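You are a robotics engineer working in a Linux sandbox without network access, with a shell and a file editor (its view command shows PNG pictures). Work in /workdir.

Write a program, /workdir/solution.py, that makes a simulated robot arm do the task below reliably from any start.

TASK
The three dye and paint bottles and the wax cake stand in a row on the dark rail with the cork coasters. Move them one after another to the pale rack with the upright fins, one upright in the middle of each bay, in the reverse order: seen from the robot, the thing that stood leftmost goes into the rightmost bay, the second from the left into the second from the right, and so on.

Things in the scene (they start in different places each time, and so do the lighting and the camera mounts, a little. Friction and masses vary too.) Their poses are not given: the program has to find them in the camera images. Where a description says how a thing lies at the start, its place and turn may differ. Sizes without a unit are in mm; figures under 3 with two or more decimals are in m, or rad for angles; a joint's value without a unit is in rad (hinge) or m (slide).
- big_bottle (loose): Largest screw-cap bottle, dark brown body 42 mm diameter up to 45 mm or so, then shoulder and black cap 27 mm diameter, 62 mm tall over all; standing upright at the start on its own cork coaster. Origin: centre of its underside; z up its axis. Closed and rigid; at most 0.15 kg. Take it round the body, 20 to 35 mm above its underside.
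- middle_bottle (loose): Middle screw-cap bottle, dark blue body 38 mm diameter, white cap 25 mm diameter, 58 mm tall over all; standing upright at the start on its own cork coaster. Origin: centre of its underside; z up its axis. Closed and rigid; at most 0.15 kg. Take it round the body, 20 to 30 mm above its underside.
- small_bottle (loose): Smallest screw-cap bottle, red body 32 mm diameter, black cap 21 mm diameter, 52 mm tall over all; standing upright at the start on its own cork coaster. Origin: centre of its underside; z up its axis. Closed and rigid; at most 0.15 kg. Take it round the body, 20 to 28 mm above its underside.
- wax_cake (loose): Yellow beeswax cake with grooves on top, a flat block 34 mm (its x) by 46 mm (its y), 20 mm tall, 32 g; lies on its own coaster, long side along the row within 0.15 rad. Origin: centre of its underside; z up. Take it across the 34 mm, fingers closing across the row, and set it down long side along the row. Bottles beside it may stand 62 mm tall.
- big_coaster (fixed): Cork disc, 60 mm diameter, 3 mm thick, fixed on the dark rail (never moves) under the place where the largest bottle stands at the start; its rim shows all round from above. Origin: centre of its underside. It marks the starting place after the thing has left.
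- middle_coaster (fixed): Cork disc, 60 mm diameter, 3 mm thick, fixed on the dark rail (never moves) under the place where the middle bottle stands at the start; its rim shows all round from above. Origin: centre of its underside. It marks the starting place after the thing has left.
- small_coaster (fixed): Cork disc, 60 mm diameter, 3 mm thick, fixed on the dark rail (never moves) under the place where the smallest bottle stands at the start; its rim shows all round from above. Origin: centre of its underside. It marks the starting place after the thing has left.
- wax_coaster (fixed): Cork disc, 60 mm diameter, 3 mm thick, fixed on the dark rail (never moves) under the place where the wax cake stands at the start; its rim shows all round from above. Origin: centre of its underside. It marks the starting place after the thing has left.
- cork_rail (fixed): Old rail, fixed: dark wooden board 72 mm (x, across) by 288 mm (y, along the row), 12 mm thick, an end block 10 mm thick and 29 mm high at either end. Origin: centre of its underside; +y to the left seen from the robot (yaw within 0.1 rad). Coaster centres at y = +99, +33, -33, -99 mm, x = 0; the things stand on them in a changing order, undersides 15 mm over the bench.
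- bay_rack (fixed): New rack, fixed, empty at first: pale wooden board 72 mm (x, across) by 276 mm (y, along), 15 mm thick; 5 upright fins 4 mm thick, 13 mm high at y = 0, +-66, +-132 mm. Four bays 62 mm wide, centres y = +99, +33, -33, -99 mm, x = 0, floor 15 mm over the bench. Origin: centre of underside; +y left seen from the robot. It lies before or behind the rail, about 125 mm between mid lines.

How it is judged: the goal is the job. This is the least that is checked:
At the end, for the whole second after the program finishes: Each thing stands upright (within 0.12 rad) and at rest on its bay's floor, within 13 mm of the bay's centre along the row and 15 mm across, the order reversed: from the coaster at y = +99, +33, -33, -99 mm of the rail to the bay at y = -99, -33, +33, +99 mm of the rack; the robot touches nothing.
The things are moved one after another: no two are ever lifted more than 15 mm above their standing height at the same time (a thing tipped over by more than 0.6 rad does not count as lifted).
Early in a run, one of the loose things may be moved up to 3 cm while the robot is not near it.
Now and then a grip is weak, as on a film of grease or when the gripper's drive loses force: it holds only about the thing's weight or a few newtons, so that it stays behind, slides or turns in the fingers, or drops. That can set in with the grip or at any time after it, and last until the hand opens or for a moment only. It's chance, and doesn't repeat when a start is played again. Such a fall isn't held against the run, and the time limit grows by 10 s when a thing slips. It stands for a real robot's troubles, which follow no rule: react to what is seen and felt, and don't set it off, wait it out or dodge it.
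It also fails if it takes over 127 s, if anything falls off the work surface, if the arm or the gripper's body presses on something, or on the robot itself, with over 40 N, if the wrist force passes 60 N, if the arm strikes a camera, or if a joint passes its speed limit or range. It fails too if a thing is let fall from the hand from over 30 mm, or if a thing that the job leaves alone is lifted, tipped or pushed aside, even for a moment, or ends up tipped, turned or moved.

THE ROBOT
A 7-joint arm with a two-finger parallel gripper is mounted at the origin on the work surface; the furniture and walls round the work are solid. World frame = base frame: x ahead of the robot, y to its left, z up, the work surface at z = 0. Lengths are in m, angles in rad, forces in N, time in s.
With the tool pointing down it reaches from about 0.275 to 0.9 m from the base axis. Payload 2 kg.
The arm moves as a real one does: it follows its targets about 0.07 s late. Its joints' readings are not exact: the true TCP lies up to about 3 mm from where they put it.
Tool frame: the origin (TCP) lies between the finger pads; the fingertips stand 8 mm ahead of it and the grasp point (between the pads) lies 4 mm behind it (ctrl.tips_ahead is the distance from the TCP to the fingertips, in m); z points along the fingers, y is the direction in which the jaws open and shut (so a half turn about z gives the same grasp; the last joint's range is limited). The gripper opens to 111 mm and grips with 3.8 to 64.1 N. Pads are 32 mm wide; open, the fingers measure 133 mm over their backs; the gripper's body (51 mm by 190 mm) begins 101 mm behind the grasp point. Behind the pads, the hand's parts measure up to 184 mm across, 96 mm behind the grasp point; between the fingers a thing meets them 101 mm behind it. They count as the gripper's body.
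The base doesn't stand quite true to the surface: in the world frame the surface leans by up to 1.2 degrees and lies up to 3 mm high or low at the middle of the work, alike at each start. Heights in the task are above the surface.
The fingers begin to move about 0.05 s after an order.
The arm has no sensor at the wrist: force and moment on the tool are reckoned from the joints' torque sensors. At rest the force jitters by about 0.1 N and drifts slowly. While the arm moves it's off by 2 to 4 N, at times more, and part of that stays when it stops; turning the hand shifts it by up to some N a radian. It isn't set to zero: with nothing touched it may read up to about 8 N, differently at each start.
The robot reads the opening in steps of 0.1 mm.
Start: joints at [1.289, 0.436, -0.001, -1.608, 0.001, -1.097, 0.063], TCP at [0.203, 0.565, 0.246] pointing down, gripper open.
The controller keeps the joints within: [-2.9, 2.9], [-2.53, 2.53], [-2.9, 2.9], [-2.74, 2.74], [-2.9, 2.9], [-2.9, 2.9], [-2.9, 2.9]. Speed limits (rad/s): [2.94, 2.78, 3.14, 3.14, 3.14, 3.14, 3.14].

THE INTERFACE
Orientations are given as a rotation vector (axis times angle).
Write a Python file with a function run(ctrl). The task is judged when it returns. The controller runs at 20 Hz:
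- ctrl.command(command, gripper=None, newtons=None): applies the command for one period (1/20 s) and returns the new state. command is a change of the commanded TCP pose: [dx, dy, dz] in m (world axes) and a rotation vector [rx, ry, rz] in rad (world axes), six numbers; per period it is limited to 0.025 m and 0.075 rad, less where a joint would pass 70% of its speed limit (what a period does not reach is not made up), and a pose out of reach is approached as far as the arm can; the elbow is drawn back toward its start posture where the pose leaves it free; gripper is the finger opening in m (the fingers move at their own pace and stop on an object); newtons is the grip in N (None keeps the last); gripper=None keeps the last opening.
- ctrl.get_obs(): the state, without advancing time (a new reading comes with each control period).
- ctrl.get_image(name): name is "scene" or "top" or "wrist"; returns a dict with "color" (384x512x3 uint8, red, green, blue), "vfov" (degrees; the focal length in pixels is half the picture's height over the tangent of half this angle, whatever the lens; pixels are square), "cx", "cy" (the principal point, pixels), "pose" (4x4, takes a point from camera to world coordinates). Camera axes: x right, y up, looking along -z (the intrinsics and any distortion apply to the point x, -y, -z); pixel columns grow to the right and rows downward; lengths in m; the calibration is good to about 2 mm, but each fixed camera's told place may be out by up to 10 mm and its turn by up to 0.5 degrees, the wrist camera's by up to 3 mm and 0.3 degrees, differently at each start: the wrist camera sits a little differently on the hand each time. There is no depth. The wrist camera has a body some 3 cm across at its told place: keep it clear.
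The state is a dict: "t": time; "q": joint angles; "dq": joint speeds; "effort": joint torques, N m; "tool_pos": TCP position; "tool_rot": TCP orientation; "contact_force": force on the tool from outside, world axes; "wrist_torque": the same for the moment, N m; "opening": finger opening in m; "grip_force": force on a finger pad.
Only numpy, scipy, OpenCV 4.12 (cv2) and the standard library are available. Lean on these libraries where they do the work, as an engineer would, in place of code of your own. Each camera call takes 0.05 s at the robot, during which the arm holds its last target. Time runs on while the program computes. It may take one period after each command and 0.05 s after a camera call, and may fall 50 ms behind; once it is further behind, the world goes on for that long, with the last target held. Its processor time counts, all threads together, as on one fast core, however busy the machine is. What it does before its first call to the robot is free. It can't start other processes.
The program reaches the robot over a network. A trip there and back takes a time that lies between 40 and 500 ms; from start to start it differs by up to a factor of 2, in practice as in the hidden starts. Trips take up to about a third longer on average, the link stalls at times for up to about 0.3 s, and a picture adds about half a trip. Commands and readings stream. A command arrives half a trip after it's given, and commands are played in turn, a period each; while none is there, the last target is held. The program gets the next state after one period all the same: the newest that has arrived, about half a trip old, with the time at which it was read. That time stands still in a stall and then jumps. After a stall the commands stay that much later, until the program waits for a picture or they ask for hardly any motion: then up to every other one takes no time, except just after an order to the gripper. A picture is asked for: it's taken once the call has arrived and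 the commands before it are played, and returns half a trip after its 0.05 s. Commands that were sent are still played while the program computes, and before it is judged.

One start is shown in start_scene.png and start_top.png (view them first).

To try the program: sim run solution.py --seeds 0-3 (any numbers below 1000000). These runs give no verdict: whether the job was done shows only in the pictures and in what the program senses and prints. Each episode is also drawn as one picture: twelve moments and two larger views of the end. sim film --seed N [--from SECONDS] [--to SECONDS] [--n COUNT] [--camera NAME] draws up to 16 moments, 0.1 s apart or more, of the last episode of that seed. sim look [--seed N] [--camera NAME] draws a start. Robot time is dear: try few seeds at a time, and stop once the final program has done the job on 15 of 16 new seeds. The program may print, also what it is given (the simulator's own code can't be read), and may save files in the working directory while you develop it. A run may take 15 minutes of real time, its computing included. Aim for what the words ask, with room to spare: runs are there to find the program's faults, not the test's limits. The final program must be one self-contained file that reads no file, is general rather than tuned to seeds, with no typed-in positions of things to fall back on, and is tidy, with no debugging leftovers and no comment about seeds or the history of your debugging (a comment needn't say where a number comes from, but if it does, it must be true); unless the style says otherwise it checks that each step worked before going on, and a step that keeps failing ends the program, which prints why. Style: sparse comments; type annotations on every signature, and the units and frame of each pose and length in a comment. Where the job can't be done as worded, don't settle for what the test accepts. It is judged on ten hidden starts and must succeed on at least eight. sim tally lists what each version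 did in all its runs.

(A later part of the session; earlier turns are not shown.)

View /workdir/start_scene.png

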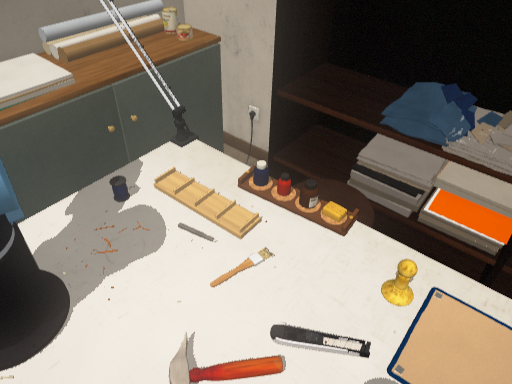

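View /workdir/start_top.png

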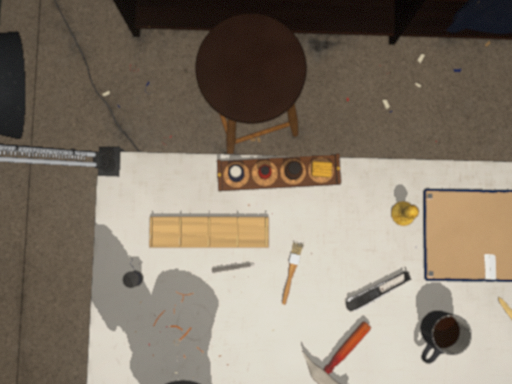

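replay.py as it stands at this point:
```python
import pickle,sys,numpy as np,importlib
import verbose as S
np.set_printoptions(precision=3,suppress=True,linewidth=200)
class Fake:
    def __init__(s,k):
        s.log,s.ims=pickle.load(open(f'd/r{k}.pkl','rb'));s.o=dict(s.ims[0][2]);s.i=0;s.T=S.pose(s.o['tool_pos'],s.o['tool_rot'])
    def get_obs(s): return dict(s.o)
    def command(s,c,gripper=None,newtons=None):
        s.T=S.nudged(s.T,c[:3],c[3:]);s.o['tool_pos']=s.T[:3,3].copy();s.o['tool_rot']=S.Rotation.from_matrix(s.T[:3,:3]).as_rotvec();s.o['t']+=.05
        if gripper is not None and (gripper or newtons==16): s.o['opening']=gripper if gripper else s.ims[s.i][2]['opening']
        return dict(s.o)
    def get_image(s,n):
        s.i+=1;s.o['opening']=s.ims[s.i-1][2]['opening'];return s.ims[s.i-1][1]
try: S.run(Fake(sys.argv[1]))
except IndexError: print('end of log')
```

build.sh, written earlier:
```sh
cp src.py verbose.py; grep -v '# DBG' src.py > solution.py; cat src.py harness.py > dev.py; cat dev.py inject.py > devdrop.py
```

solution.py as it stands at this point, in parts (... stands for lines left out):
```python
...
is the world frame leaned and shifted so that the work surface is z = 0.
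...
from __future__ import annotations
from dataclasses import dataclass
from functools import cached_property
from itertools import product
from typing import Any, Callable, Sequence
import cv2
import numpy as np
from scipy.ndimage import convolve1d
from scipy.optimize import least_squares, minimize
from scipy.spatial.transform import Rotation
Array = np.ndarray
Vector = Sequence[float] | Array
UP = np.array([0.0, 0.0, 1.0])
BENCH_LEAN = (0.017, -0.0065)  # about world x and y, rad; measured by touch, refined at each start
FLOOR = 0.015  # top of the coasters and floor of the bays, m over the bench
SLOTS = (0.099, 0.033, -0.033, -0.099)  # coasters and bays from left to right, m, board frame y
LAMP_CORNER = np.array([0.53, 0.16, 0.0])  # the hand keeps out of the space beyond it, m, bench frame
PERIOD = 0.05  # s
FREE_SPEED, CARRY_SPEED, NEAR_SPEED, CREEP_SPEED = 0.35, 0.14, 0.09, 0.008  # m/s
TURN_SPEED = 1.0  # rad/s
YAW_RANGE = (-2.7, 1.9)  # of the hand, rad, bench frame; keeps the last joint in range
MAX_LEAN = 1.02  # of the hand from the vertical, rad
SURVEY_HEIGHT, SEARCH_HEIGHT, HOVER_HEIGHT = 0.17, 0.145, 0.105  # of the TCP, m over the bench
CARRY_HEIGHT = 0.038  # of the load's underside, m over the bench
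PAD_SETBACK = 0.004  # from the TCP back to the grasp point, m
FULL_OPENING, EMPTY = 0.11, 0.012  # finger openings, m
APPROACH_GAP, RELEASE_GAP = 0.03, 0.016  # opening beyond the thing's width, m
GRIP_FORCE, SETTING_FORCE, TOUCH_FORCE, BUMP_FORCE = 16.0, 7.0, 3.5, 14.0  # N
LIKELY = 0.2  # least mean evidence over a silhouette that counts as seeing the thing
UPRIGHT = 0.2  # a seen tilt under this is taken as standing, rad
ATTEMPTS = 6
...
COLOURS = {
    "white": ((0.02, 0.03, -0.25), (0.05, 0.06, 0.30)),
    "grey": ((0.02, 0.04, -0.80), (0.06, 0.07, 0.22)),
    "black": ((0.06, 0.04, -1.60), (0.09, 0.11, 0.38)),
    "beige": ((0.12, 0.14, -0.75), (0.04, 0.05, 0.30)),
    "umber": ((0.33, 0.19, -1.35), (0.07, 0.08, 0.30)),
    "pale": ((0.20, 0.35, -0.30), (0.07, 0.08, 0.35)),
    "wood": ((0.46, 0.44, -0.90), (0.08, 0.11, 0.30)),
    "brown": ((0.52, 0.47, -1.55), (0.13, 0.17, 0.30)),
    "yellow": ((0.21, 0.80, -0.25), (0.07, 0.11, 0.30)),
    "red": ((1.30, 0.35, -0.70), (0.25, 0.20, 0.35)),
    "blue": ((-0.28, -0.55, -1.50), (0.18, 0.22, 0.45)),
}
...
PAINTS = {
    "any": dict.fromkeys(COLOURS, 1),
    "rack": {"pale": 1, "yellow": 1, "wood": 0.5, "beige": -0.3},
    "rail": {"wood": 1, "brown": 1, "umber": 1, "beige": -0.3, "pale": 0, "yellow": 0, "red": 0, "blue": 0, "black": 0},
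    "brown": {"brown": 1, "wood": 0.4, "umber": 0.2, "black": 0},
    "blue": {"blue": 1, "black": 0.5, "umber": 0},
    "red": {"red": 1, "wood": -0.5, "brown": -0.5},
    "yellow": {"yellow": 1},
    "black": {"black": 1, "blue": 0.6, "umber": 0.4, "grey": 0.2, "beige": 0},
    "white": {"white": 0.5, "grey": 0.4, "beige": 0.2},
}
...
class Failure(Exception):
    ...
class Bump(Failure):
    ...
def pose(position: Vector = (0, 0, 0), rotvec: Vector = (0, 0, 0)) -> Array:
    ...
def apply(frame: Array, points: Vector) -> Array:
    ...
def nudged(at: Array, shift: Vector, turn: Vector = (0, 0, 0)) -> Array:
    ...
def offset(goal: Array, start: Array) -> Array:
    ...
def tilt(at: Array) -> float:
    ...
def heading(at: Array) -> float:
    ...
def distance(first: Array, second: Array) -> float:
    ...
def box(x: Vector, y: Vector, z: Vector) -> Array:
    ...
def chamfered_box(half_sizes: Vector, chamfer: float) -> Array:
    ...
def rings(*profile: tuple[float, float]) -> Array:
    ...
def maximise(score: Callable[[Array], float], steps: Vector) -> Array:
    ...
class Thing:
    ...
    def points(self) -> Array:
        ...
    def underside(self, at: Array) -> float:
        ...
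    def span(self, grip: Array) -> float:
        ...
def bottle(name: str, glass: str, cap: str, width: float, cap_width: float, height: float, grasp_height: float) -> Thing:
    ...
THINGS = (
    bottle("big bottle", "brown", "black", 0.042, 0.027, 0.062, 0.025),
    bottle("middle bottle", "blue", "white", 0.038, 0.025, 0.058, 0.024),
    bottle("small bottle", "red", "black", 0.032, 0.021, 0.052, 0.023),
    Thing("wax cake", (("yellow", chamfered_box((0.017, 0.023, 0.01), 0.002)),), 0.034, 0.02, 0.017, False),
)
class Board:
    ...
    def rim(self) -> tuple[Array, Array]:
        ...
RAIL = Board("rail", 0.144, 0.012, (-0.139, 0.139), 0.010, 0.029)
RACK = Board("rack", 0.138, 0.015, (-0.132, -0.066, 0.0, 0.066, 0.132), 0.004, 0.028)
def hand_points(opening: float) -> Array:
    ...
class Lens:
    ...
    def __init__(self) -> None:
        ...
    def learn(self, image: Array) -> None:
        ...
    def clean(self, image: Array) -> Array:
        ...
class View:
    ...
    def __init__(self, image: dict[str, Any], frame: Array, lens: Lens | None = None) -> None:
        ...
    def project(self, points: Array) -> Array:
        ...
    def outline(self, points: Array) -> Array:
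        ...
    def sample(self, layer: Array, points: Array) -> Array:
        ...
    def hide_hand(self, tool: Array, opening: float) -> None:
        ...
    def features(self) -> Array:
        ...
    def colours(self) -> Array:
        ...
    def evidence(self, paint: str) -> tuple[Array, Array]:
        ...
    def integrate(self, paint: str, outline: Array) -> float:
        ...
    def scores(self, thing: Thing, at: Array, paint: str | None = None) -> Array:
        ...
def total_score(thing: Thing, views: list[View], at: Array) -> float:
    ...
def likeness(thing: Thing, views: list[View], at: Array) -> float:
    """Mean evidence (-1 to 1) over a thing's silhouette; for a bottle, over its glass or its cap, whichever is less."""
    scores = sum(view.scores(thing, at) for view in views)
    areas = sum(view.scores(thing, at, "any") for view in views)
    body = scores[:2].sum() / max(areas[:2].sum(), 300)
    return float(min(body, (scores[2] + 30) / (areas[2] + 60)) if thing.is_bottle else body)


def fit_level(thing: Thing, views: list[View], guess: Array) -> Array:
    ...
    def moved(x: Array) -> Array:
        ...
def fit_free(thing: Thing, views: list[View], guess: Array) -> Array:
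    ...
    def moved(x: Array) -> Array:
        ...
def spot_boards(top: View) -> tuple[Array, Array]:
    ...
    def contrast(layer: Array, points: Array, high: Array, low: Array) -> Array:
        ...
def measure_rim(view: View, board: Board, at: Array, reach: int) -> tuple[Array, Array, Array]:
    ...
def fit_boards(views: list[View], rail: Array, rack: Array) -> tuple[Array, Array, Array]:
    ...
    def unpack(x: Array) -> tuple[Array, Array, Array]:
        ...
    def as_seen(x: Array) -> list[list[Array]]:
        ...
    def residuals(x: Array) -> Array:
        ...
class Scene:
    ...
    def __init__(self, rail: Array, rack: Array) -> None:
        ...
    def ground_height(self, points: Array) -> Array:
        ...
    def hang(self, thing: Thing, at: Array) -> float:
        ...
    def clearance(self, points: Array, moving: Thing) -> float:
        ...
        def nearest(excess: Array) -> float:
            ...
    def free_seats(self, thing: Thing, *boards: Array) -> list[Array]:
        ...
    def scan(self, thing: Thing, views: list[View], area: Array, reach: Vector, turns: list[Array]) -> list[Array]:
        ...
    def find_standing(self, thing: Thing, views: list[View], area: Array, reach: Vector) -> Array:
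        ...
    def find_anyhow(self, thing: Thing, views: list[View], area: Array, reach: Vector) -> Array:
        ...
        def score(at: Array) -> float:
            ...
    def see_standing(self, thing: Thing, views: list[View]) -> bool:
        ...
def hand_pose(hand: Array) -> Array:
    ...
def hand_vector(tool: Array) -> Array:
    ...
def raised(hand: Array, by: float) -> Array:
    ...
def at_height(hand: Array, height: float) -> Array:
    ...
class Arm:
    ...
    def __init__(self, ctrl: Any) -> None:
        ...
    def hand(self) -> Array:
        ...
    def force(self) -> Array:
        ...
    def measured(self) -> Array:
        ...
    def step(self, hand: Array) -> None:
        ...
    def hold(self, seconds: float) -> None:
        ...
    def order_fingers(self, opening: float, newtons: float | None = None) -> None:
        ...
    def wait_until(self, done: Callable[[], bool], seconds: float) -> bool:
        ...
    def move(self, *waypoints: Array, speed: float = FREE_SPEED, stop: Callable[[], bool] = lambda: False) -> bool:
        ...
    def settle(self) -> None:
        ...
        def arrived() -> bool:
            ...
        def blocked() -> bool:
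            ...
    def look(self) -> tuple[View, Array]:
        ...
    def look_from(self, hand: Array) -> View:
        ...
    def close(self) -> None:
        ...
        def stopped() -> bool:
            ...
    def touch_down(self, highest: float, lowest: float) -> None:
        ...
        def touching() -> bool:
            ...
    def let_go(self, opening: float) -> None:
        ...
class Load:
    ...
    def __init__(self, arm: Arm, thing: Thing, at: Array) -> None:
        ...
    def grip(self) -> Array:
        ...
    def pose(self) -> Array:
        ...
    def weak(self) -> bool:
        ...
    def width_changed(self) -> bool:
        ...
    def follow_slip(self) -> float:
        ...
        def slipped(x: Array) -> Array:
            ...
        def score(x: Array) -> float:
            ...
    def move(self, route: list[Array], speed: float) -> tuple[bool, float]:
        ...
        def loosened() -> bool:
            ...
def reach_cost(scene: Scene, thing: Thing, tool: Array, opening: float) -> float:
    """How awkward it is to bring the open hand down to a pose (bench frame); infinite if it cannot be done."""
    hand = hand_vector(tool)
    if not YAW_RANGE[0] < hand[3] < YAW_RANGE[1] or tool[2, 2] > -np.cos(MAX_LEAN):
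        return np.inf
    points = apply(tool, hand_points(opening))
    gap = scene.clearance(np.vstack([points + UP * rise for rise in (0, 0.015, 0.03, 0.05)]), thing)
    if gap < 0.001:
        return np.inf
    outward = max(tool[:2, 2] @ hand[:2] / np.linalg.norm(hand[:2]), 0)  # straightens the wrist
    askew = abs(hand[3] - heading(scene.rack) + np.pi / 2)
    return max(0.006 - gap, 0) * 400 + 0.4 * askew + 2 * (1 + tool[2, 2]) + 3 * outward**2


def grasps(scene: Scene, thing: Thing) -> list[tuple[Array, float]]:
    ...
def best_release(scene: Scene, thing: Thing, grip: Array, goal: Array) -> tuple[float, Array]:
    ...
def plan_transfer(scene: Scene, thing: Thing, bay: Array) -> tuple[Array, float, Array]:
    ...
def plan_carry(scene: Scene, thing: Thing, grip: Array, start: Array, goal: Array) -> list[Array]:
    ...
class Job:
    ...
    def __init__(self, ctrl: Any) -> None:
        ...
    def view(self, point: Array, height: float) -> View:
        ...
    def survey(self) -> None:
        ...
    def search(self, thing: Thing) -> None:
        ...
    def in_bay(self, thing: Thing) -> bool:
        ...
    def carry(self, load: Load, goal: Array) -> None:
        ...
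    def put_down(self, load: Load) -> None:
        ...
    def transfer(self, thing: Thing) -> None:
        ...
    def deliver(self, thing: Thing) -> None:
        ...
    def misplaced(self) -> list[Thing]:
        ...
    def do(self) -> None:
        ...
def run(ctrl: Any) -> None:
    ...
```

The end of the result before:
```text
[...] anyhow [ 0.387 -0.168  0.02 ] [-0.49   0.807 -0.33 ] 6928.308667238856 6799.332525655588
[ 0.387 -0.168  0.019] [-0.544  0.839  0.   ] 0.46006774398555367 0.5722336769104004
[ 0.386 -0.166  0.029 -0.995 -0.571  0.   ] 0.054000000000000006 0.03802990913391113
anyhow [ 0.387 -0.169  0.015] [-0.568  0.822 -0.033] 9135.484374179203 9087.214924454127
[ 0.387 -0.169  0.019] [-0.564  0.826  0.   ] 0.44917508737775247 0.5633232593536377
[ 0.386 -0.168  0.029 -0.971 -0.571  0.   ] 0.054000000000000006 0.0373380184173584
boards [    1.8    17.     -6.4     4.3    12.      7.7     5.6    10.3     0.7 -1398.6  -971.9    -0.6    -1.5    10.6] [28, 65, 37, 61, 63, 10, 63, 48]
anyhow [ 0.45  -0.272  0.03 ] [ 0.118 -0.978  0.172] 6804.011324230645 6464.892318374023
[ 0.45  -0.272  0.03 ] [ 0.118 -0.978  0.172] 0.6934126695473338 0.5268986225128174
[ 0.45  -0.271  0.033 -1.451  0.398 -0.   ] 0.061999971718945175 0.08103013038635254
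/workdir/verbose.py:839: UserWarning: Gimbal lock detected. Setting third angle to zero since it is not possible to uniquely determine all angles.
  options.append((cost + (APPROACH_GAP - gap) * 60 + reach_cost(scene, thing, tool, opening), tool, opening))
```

```bash
cd /workdir; python3 - <<'E'
s=open('/workdir/src.py').read()
s=s.replace("max(areas[:2].sum(), 300)","max(areas[:2].sum(), 700)")
s=s.replace('''    hand = hand_vector(tool)
    if not YAW_RANGE[0] < hand[3] < YAW_RANGE[1] or tool[2, 2] > -np.cos(MAX_LEAN):
        return np.inf
''','''    if tool[2, 2] > -np.cos(MAX_LEAN) or not YAW_RANGE[0] < heading(tool) < YAW_RANGE[1]:
        return np.inf
''').replace("hand[:2] / np.linalg.norm(hand[:2])","tool[:2, 3] / np.linalg.norm(tool[:2, 3])").replace("abs(hand[3] - heading(scene.rack)","abs(heading(tool) - heading(scene.rack)")
open('/workdir/src.py','w').write(s)
E
sed -i "s/s.i=0;/s.i=0;s.o['grip_force']=16;/" replay.py; sh build.sh;  for k in 14663 22441 93833 69882; do OMP_NUM_THREADS=1 python3 replay.py $k > o$k 2>&1 & done; wait; cat o14663 o22441 o93833 o69882| grep  -e check -e look -e done -e stop | cut -c1-90 | paste - - ; sim run devdrop.py --seeds 20,30,31,32 > o; grep -v -e '^    route' -e picture -e survey o | cut -c1-170
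```

```text
look big bottle [-0.169 -1.77   0.   ] [ 0.038 -0.002] 0.63	check [-0.001 -0.025] 0.5 0.040504 16 9.191699999999997
check [-0.    -0.015] 0.51 0.040504 16 11.891700000000036	look big bottle [-1.421 -0.371  0.   ] [0.012 0.002] 0.63
look small bottle [-0.461 -1.068  0.   ] [ 0.024 -0.005] 0.64	check [-0.    -0.019] 0.79 0.030744 16 20.04170000000015
check [-0.001 -0.026] 0.74 0.030744 16 21.791700000000176	look small bottle [-1.466  0.019 -0.   ] [0.028 0.004] 0.7
look middle bottle [-1.075 -0.779  0.   ] [ 0.009 -0.007] 0.46	check [-0.002 -0.027] 0.39 0.036844 16 29.84170000000029
check [-0.002 -0.026] 0.37 0.036844 16 31.541700000000315	look middle bottle [-1.693  0.089 -0.   ] [ 0.01  -0.004] 0.45
look wax cake [-1.04  -0.891  0.   ] [0. 0.] 0.95	check [0.001] 0.97 0.033916 16 39.841699999999875
check [0.001] 0.94 0.033916 16 42.491699999999724	look wax cake [-1.694  0.067 -0.   ] [0. 0.] 0.95
look big bottle [0.526 0.134 0.   ] [0.005 0.011] 0.46	look small bottle [0.464 0.525 0.   ] [-0.01   0.003] 0.54
look middle bottle [-0.065  0.381  0.   ] [0.027 0.01 ] 0.42	look wax cake [-0.211  0.507  0.   ] [0. 0.] 0.89
done: each thing was seen standing in its bay	look small bottle [-0.22  -1.509  0.   ] [ 0.035 -0.001] 0.64
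check [-0.001 -0.026] 0.77 0.030622 16 9.291699999999999	check [-0.001 -0.032] 0.37 0.030622 16 11.191700000000026
look small bottle [-1.057 -0.075  0.   ] [0.051 0.001] 0.64	look wax cake [-0.011 -1.148  0.   ] [0. 0.] 0.93
check [0.] 0.92 0.033794 16 19.34170000000014	check [0.] 0.93 0.033794 16 20.991700000000165
look wax cake [-1.177 -0.091 -0.   ] [0. 0.] 0.94	look middle bottle [-0.753 -1.275  0.   ] [0.02  0.007] 0.44
check [-0.001 -0.032] 0.26 0.036722 16 29.14170000000028	check [-0.001 -0.033] 0.19 0.036722 16 31.691700000000317
look middle bottle [-1.295  0.391 -0.   ] [0.022 0.006] 0.42	look big bottle [-0.312 -0.371  0.   ] [0.024 0.001] 0.52
check [ 0.003 -0.004] 0.65 0.040382 16 40.14169999999986	check [ 0.002 -0.015] 0.72 0.040382 16 43.59169999999966
look big bottle [-1.159  0.347 -0.   ] [0.019 0.003] 0.54	look small bottle [0.27  0.393 0.   ] [ 0.009 -0.006] 0.6
look wax cake [0.091 0.566 0.   ] [0. 0.] 0.93	look middle bottle [-0.326  0.336  0.   ] [0.034 0.028] 0.3
look big bottle [-0.385  0.706  0.   ] [0.027 0.011] 0.56	done: each thing was seen standing in its bay
look wax cake [ 0.76  -0.503  0.   ] [0. 0.] 0.97	check [0.] 0.96 0.033916 16 9.433300000000001
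check [0.] 0.95 0.033916 16 12.083300000000039	look wax cake [-1.196  0.003 -0.   ] [0. 0.] 0.95
look small bottle [ 0.594 -0.315  0.   ] [ 0.029 -0.002] 0.69	check [-0.001 -0.027] 0.8 0.030866 16 20.283300000000153
check [-0.001 -0.029] 0.74 0.030866 16 21.983300000000177	look small bottle [-1.03   0.226 -0.   ] [ 0.026 -0.004] 0.61
look big bottle [ 0.063 -0.279  0.   ] [ 0.016 -0.001] 0.77	check [-0.   -0.03] 0.79 0.040992 16 30.033300000000292
check [-0.001 -0.036] 0.79 0.040992 16 31.833300000000317	look big bottle [-1.414 -0.142 -0.   ] [0.023 0.001] 0.65
look middle bottle [ 0.049 -0.175  0.   ] [0.008 0.001] 0.44	check [-0.001 -0.027] 0.38 0.0366 16 39.983299999999865
check [-0.003 -0.035] 0.47 0.0366 16 42.73329999999971	look middle bottle [-1.286  0.166  0.   ] [0.014 0.   ] 0.44
look wax cake [0.13  0.371 0.   ] [0. 0.] 0.95	look small bottle [0.265 0.367 0.   ] [0. 0.] 0.61
look big bottle [-0.329  0.39   0.   ] [0.035 0.004] 0.61	look middle bottle [-0.492  0.525  0.   ] [ 0.029 -0.   ] 0.44
done: each thing was seen standing in its bay	look small bottle [ 0.464 -0.216  0.   ] [ 0.015 -0.006] 0.67
check [-0.001 -0.025] 0.83 0.030622 16 9.224999999999998	check [-0.001 -0.032] 0.82 0.030622 16 11.975000000000037
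look small bottle [ 1.981 -0.545  0.   ] [ 0.023 -0.01 ] 0.68	look middle bottle [0.18  0.059 0.   ] [0.009 0.001] 0.44
check [-0.001 -0.023] 0.39 0.036844 16 20.225000000000154	check [-0.001 -0.021] 0.43 0.036844 16 22.07500000000018
look middle bottle [ 2.045 -0.365 -0.   ] [ 0.006 -0.002] 0.46	look big bottle [-0.543  0.31   0.   ] [ 0.006 -0.006] 0.72
check [-0.001 -0.022] 0.84 0.04087 16 30.075000000000294	check [-0.003 -0.043] 0.7 0.04087 16 31.87500000000032
look big bottle [ 1.685  0.353 -0.   ] [ 0.011 -0.002] 0.6	look wax cake [-0.389  0.387  0.   ] [0. 0.] 0.95
check [0.] 0.95 0.033916 16 40.174999999999855	check [0.001] 0.93 0.033916 16 42.974999999999696
look wax cake [ 2.097 -0.141  0.   ] [0. 0.] 0.93	look small bottle [0.5   0.045 0.   ] [ 0.005 -0.016] 0.65
look middle bottle [0.689 0.319 0.   ] [0. 0.] 0.43	look big bottle [-0.127  0.041  0.   ] [0.031 0.009] 0.59
look wax cake [-0.44   0.151  0.   ] [0. 0.] 0.9	done: each thing was seen standing in its bay
seed 20: ran (78.98 s, 1.98 s of it while the program computed)
  peaks (forces smoothed over 0.04 s; joint_speed as a share of its limit): {'wrist_N': 27.94, 'joint_speed': 0.31}
  printed:
    boards [    1.9    17.     -6.4     4.3    12.      8.1     5.6    10.2     0.6 -1399.5  -995.8    -0.6    -1.6    10.4] [28, 65, 37, 61, 63, 10, 63, 48]
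    look small bottle [-0.7706 -2.0604  0.    ] [0.0162 0.0001] 0.45
    grip [ 0.5683 -0.187   0.034  -1.5627  0.      0.    ] 0.030866 16.0 [ 0.0003  0.0012 -0.007 ] 13.3083
    check [-0.0011 -0.0246] 0.64 0.030866 16.0 14.4083
    INJECT 3 15.8167
    the small bottle slipped on the way
    down -18.2 17.1667
    look small bottle [-1.5264 10.4943 -0.    ] [ 0.0109 -0.0001] 0.65
    grip [ 0.4515 -0.2477  0.042  -1.5627  0.      0.    ] 0.030622 16.0 [0.0006 0.0011 0.0009] 22.2917
    check [-0.0002 -0.0273] 0.75 0.030622 16.0 23.3917
    check [-0.0008 -0.0281] 0.73 0.030622 16.0 24.4417
    down -2.2 26.1
    look small bottle [-0.5464  0.2436 -0.    ] [0.024  0.0008] 0.62
    look big bottle [-0.1402 -0.8846  0.    ] [ 0.0176 -0.0062] 0.43
    grip [ 0.5687 -0.2531  0.036  -1.5627  0.      0.    ] 0.041114 16.0 [ 0.0008  0.0012 -0.0101] 32.8583
    check [-0.0019 -0.0346] 0.42 0.041114 16.0 33.95
    INJECT 6 35.3
    check [ 0.0214 -0.006 ] 0.49 0.039528 16.2 36.3417
    the big bottle slipped on the way
    down -0.0 36.5417
    look big bottle [-0.6649  1.1248 -0.1259] [0.0207 0.0025] 0.54
    look middle bottle [-0.8903 -1.5319  0.    ] [ 0.0202 -0.0006] 0.45
    grip [ 0.5689 -0.3195  0.035  -1.5627  0.      0.    ] 0.036722 16.0 [ 0.0004  0.0014 -0.0092] 43.6583
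    check [-0.0019 -0.0331] 0.43 0.036722 16.0 44.7667
    check [-0.0015 -0.0301] 0.43 0.036722 16.0 47.8917
    down 1.8 49.0417
    look middle bottle [-0.6255 -0.016  -0.    ] [ 0.017  -0.0046] 0.45
    look wax cake [-0.3872 -0.511   0.    ] [0. 0.] 0.94
    grip [ 0.5692 -0.3857  0.028  -1.4966  0.      0.    ] 0.033916 16.0 [0.     0.0015 0.003 ] 56.425
    check [0.0007] 0.96 0.033916 16.0 57.5167
    INJECT 6 57.975
    the wax cake slipped on the way
    down -25.6 60.1667
    look wax cake [ -7.2024 -29.1132  -0.0005] [0. 0.] 0.95
    grip [ 0.555  -0.3452  0.028  -1.5309  0.      0.    ] 0.033916 16.0 [0.     0.0016 0.003 ] 65.8917
    check [0.] 0.97 0.033916 16.0 67.0083
    check [0.0009] 0.95 0.033916 16.0 70.6083
    down -2.3 72.25
    look wax cake [-1.1317  0.1528 -0.    ] [0. 0.] 0.95
    look small bottle [0.4754 0.3153 0.    ] [0. 0.] 0.63
    look big bottle [0.4935 0.5392 0.    ] [0.0033 0.0067] 0.49
    look middle bottle [-0.1992  0.4173  0.    ] [0.0249 0.0101] 0.44
    look wax cake [-0.4048 -0.0023  0.    ] [0. 0.] 0.95
    final [[-0.0, 0.6], [-0.0, 1.6], [-0.8, 0.5], [-1.5, 0.3]]
    done: each thing was seen standing in its bay
    dump 72074
seed 30: ran (93.72 s, 3.05 s of it while the program computed)
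  peaks (forces smoothed over 0.04 s; joint_speed as a share of its limit): {'wrist_N': 22.86, 'joint_speed': 0.44}
  printed:
    boards [    0.     17.1    -6.8     7.2     6.4     6.1     7.4     7.1     9.3 -1268.3 -1007.     -1.3     9.3     7.4] [43, 65, 38, 65, 61, 40, 62, 20]
    look middle bottle [0.549  0.9489 0.    ] [ 0.0091 -0.0004] 0.45
    grip [ 0.4431 -0.0569  0.035  -1.5447  0.      0.    ] 0.036966 16.0 [-0.      0.0009 -0.0089] 13.2333
    check [-0.0025 -0.03  ] 0.47 0.036966 16.0 14.35
    INJECT 3 15.6667
    check [-0.0121 -0.3717] -0.19 0.036234 16.0 16.325
    the middle bottle slipped on the way
    down -9.4 16.5417
    look middle bottle [ 4.2999 45.6111 -4.9201] [ 0.0303 -0.0077] 0.45
    grip [ 0.579  -0.0704  0.035  -1.5447  0.      0.    ] 0.036844 16.0 [ 0.0003  0.0011 -0.0092] 21.9417
    check [-0.0011 -0.0229] 0.45 0.036844 16.0 23.0417
    check [-0.0007 -0.0165] 0.45 0.036844 16.0 25.0083
    down -2.3 26.6583
    look middle bottle [-0.7828 -0.2253 -0.    ] [ 0.0115 -0.0038] 0.46
    look small bottle [0.3078 0.564  0.    ] [ 0.0118 -0.0113] 0.67
    grip [ 0.4443 -0.1234  0.034  -1.5447  0.      0.    ] 0.03111 16.0 [-0.0003  0.0009 -0.0067] 33.55
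    check [-0.0002 -0.0089] 0.76 0.03111 16.0 34.6333
    INJECT 6 35.2167
    the small bottle slipped on the way
    look small bottle [-3.5839  8.4182 -0.0019] [-0.8987  0.8997] -0.85
    anyhow [ 0.5126 -0.1335  0.0162] [ 0.9787 -0.1846 -0.0902] 7023.939806883936 6992.350659105492
    search small bottle [ 0.5131 -0.1337  0.016 ] [ 0.9823 -0.1875  0.    ] 0.76 41.8833
    grip [ 0.5123 -0.1335  0.0194 -0.1886  0.5708 -0.    ] 0.030866 16.0 [0.0005 0.0009 0.004 ] 46.9167
    check [-0.0001 -0.0049] 0.85 0.030866 16.0 48.325
    check [-0.      0.0121] 0.72 0.030866 16.0 52.8917
    down -3.3 54.7417
    look small bottle [3.1785 1.7679 0.    ] [ 0.0067 -0.012 ] 0.61
    look big bottle [-0.1137  0.3829  0.    ] [0.0233 0.0032] 0.62
    grip [ 0.4456 -0.1893  0.036  -1.5447  0.      0.    ] 0.04087 16.0 [-0.0003  0.0013 -0.0094] 63.075
    check [-0.0004 -0.0181] 0.53 0.04087 16.0 64.1667
    INJECT 6 65.175
    check [ 0.0435 -0.1199] 0.46 0.039894 16.0 65.8333
    the big bottle slipped on the way
    check [-0.0131  0.2185] 0.39 0.039772 15.7 67.225
    check [ 0.002  -0.1775] 0.33 0.039772 15.7 68.9667
    check [ 0.0008 -0.0067] 0.34 0.039772 15.7 69.9167
    check [0. 0.] 0.34 0.039772 15.7 70.9917
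    down -8.2 73.4417
    look big bottle [-6.8621 -2.714   0.    ] [ 0.0137 -0.0064] 0.43
    look wax cake [-0.4713  0.683   0.    ] [0. 0.] 0.95
    grip [ 0.4471 -0.2557  0.028  -1.5542  0.      0.    ] 0.033916 16.0 [0.0003 0.0013 0.0031] 80.3
    check [0.] 0.97 0.033916 16.0 81.4083
    check [0.0011] 0.95 0.033916 16.0 84.925
    down -2.6 86.625
    look wax cake [-0.9088 -0.5566 -0.    ] [0. 0.] 0.95
    look middle bottle [0.5021 0.6616 0.    ] [0.0031 0.0021] 0.47
    look small bottle [1.1035 0.3662 0.    ] [ 0.001  -0.0018] 0.55
    look big bottle [-0.2194  0.3965  0.    ] [0.028  0.0088] 0.35
    look wax cake [-0.4482  0.3708  0.    ] [0. 0.] 0.93
    final [[-0.3, 0.4], [4.1, 2.4], [-6.9, -2.8], [-1.3, -0.3]]
    done: each thing was seen standing in its bay
    dump 70425
seed 31: ran (92.42 s, 2.08 s of it while the program computed)
  peaks (forces smoothed over 0.04 s; joint_speed as a share of its limit): {'wrist_N': 22.18, 'joint_speed': 0.29}
  printed:
    boards [    0.5    17.1    -6.4   -11.8    -2.2     0.5   -12.6    -4.8     1.6 -1286.4  -888.6    -0.5    -1.6     4. ] [47, 58, 43, 65, 65, 36, 60, 39]
    look wax cake [-0.0757 -1.0951  0.    ] [0. 0.] 0.93
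    grip [ 0.5577 -0.1845  0.028  -1.519   0.      0.    ] 0.033916 16.0 [0.0007 0.0038 0.003 ] 14.7583
    check [-0.] 0.93 0.033916 16.0 15.975
    INJECT 3 17.3167
    the wax cake slipped on the way
    look wax cake [ 3.1286 13.9875  0.    ] [0. 0.] 0.93
    grip [ 0.4493 -0.2693  0.028  -1.638   0.      0.    ] 0.034159999999999996 15.8 [-0.0005  0.0039  0.003 ] 23.9083
    check [0.0018] 0.89 0.034159999999999996 15.8 25.1
    check [0.0018] 0.88 0.034159999999999996 15.8 26.45
    down -2.1 28.15
    look wax cake [-3.4376 -0.078   0.    ] [0. 0.] 0.94
    look small bottle [-0.0981 -0.7715  0.    ] [ 0.0317 -0.0054] 0.65
    grip [ 0.5575 -0.2505  0.034  -1.5703  0.      0.    ] 0.030866 16.0 [ 0.0012  0.0038 -0.0071] 36.025
    check [-0.0008 -0.02  ] 0.66 0.030866 16.0 37.2333
    INJECT 3 37.775
    the small bottle slipped on the way
    down -4.6 39.4667
    look small bottle [13.6751 -1.4141 -0.0013] [ 0.0164 -0.0235] 0.65
    grip [ 0.5032 -0.2661  0.027  -1.5703  0.      0.    ] 0.030622 16.0 [0.0005 0.0038 0.0009] 45.4
    check [0.0008 0.022 ] 0.68 0.030622 16.0 46.7667
    check [-0.0012 -0.0313] 0.74 0.030622 16.0 48.175
    down -0.8 49.7083
    look small bottle [-3.5511  0.7118 -0.    ] [ 0.0348 -0.0045] 0.67
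    look middle bottle [-0.3546 -0.4871  0.    ] [0.0178 0.0049] 0.43
    grip [ 0.5574 -0.3171  0.035  -1.5703  0.      0.    ] 0.036478 15.9 [ 0.0009  0.004  -0.0091] 57.3917
    check [-0.0005 -0.0134] 0.31 0.036478 15.9 58.5833
    INJECT 6 59.2917
    the middle bottle slipped on the way
    down -17.0 60.6417
    look middle bottle [ -4.019  -26.4524  -0.0002] [0.0169 0.0133] 0.44
    grip [ 0.5579 -0.241   0.035  -1.5703  0.      0.    ] 0.036966 16.0 [ 0.001   0.0037 -0.0092] 66.5667
    check [-0.0004 -0.0107] 0.33 0.036966 16.0 67.775
    check [-0.001  -0.0141] 0.27 0.036966 16.0 69.8417
    down 3.6 70.8333
    look middle bottle [-3.7599  1.1835 -0.    ] [0.0167 0.0057] 0.42
    look big bottle [-0.4573 -0.7237  0.    ] [ 0.0341 -0.0096] 0.64
    grip [ 0.5571 -0.3829  0.036  -1.5703  0.      0.    ] 0.040992 16.0 [ 0.0003  0.0035 -0.01  ] 78.6
    check [-0.0006 -0.0249] 0.53 0.040992 16.0 79.8167
    check [-0.0016 -0.0314] 0.57 0.040992 16.0 83.3833
    down -2.5 85.1333
    look big bottle [-3.5838  0.3219  0.    ] [0.0173 0.0015] 0.7
    look wax cake [0.1085 0.3576 0.    ] [0. 0.] 0.95
    look small bottle [0.1679 0.601  0.    ] [-0.0045 -0.0056] 0.62
    look middle bottle [-0.3736  0.3972  0.    ] [0.0257 0.0162] 0.38
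    look big bottle [-0.3055  0.6005  0.    ] [ 0.0449 -0.0105] 0.59
    final [[-3.3, 0.1], [-3.5, 1.1], [-4.2, 1.3], [-3.9, 0.7]]
    done: each thing was seen standing in its bay
    dump 85724
seed 32: ran (43.01 s, 1.16 s of it while the program computed)
  peaks (forces smoothed over 0.04 s; joint_speed as a share of its limit): {'wrist_N': 31.91, 'joint_speed': 0.31}
  printed:
    boards [    2.1    16.9    -6.3     2.1   -15.9    12.6     2.2   -16.5     3.  -1363.6 -1308.9    -0.2    -0.5     0. ] [47, 58, 47, 68, 67, 51, 55, 46]
    look middle bottle [ 0.0029 -0.5205  0.    ] [ 0.0176 -0.0021] 0.45
    grip [ 0.568  -0.0422  0.035  -1.5982  0.      0.    ] 0.037087999999999996 16.0 [-0.0003  0.0008 -0.0091] 12.4833
    check [-0.0013 -0.0193] 0.41 0.037087999999999996 16.0 13.5417
    INJECT 6 15.0583
    the middle bottle slipped on the way
    down -17.3 16.225
    look middle bottle [-1.0213 23.0291  0.    ] [ 0.0248 -0.0048] 0.39
    grip [ 0.4413 -0.1051  0.035  -1.5982  0.      0.    ] 0.036966 16.0 [-0.0003  0.0006 -0.009 ] 21.3667
    check [-0.0017 -0.0194] 0.39 0.036966 16.0 22.425
    check [ 0.0002 -0.0186] 0.34 0.036966 16.0 24.7083
    down -2.2 26.3167
    look middle bottle [-0.5018 -0.5516  0.    ] [ 0.012  -0.0037] 0.45
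    look wax cake [-0.6069 -1.0897  0.    ] [0. 0.] 0.96
    grip [ 0.5656 -0.1086  0.028  -1.5062  0.      0.    ] 0.033916 16.0 [0.0001 0.001  0.0028] 33.2167
    check [-0.] 0.97 0.033916 16.0 34.2917
    INJECT 6 34.7917
    the wax cake slipped on the way
    down -24.2 38.6083
    look wax cake [11.2102 -5.0335 -0.0052] [0. 0.] 0.85
    stopped: no room for the hand to take the wax cake
    dump 28769
4 run
```

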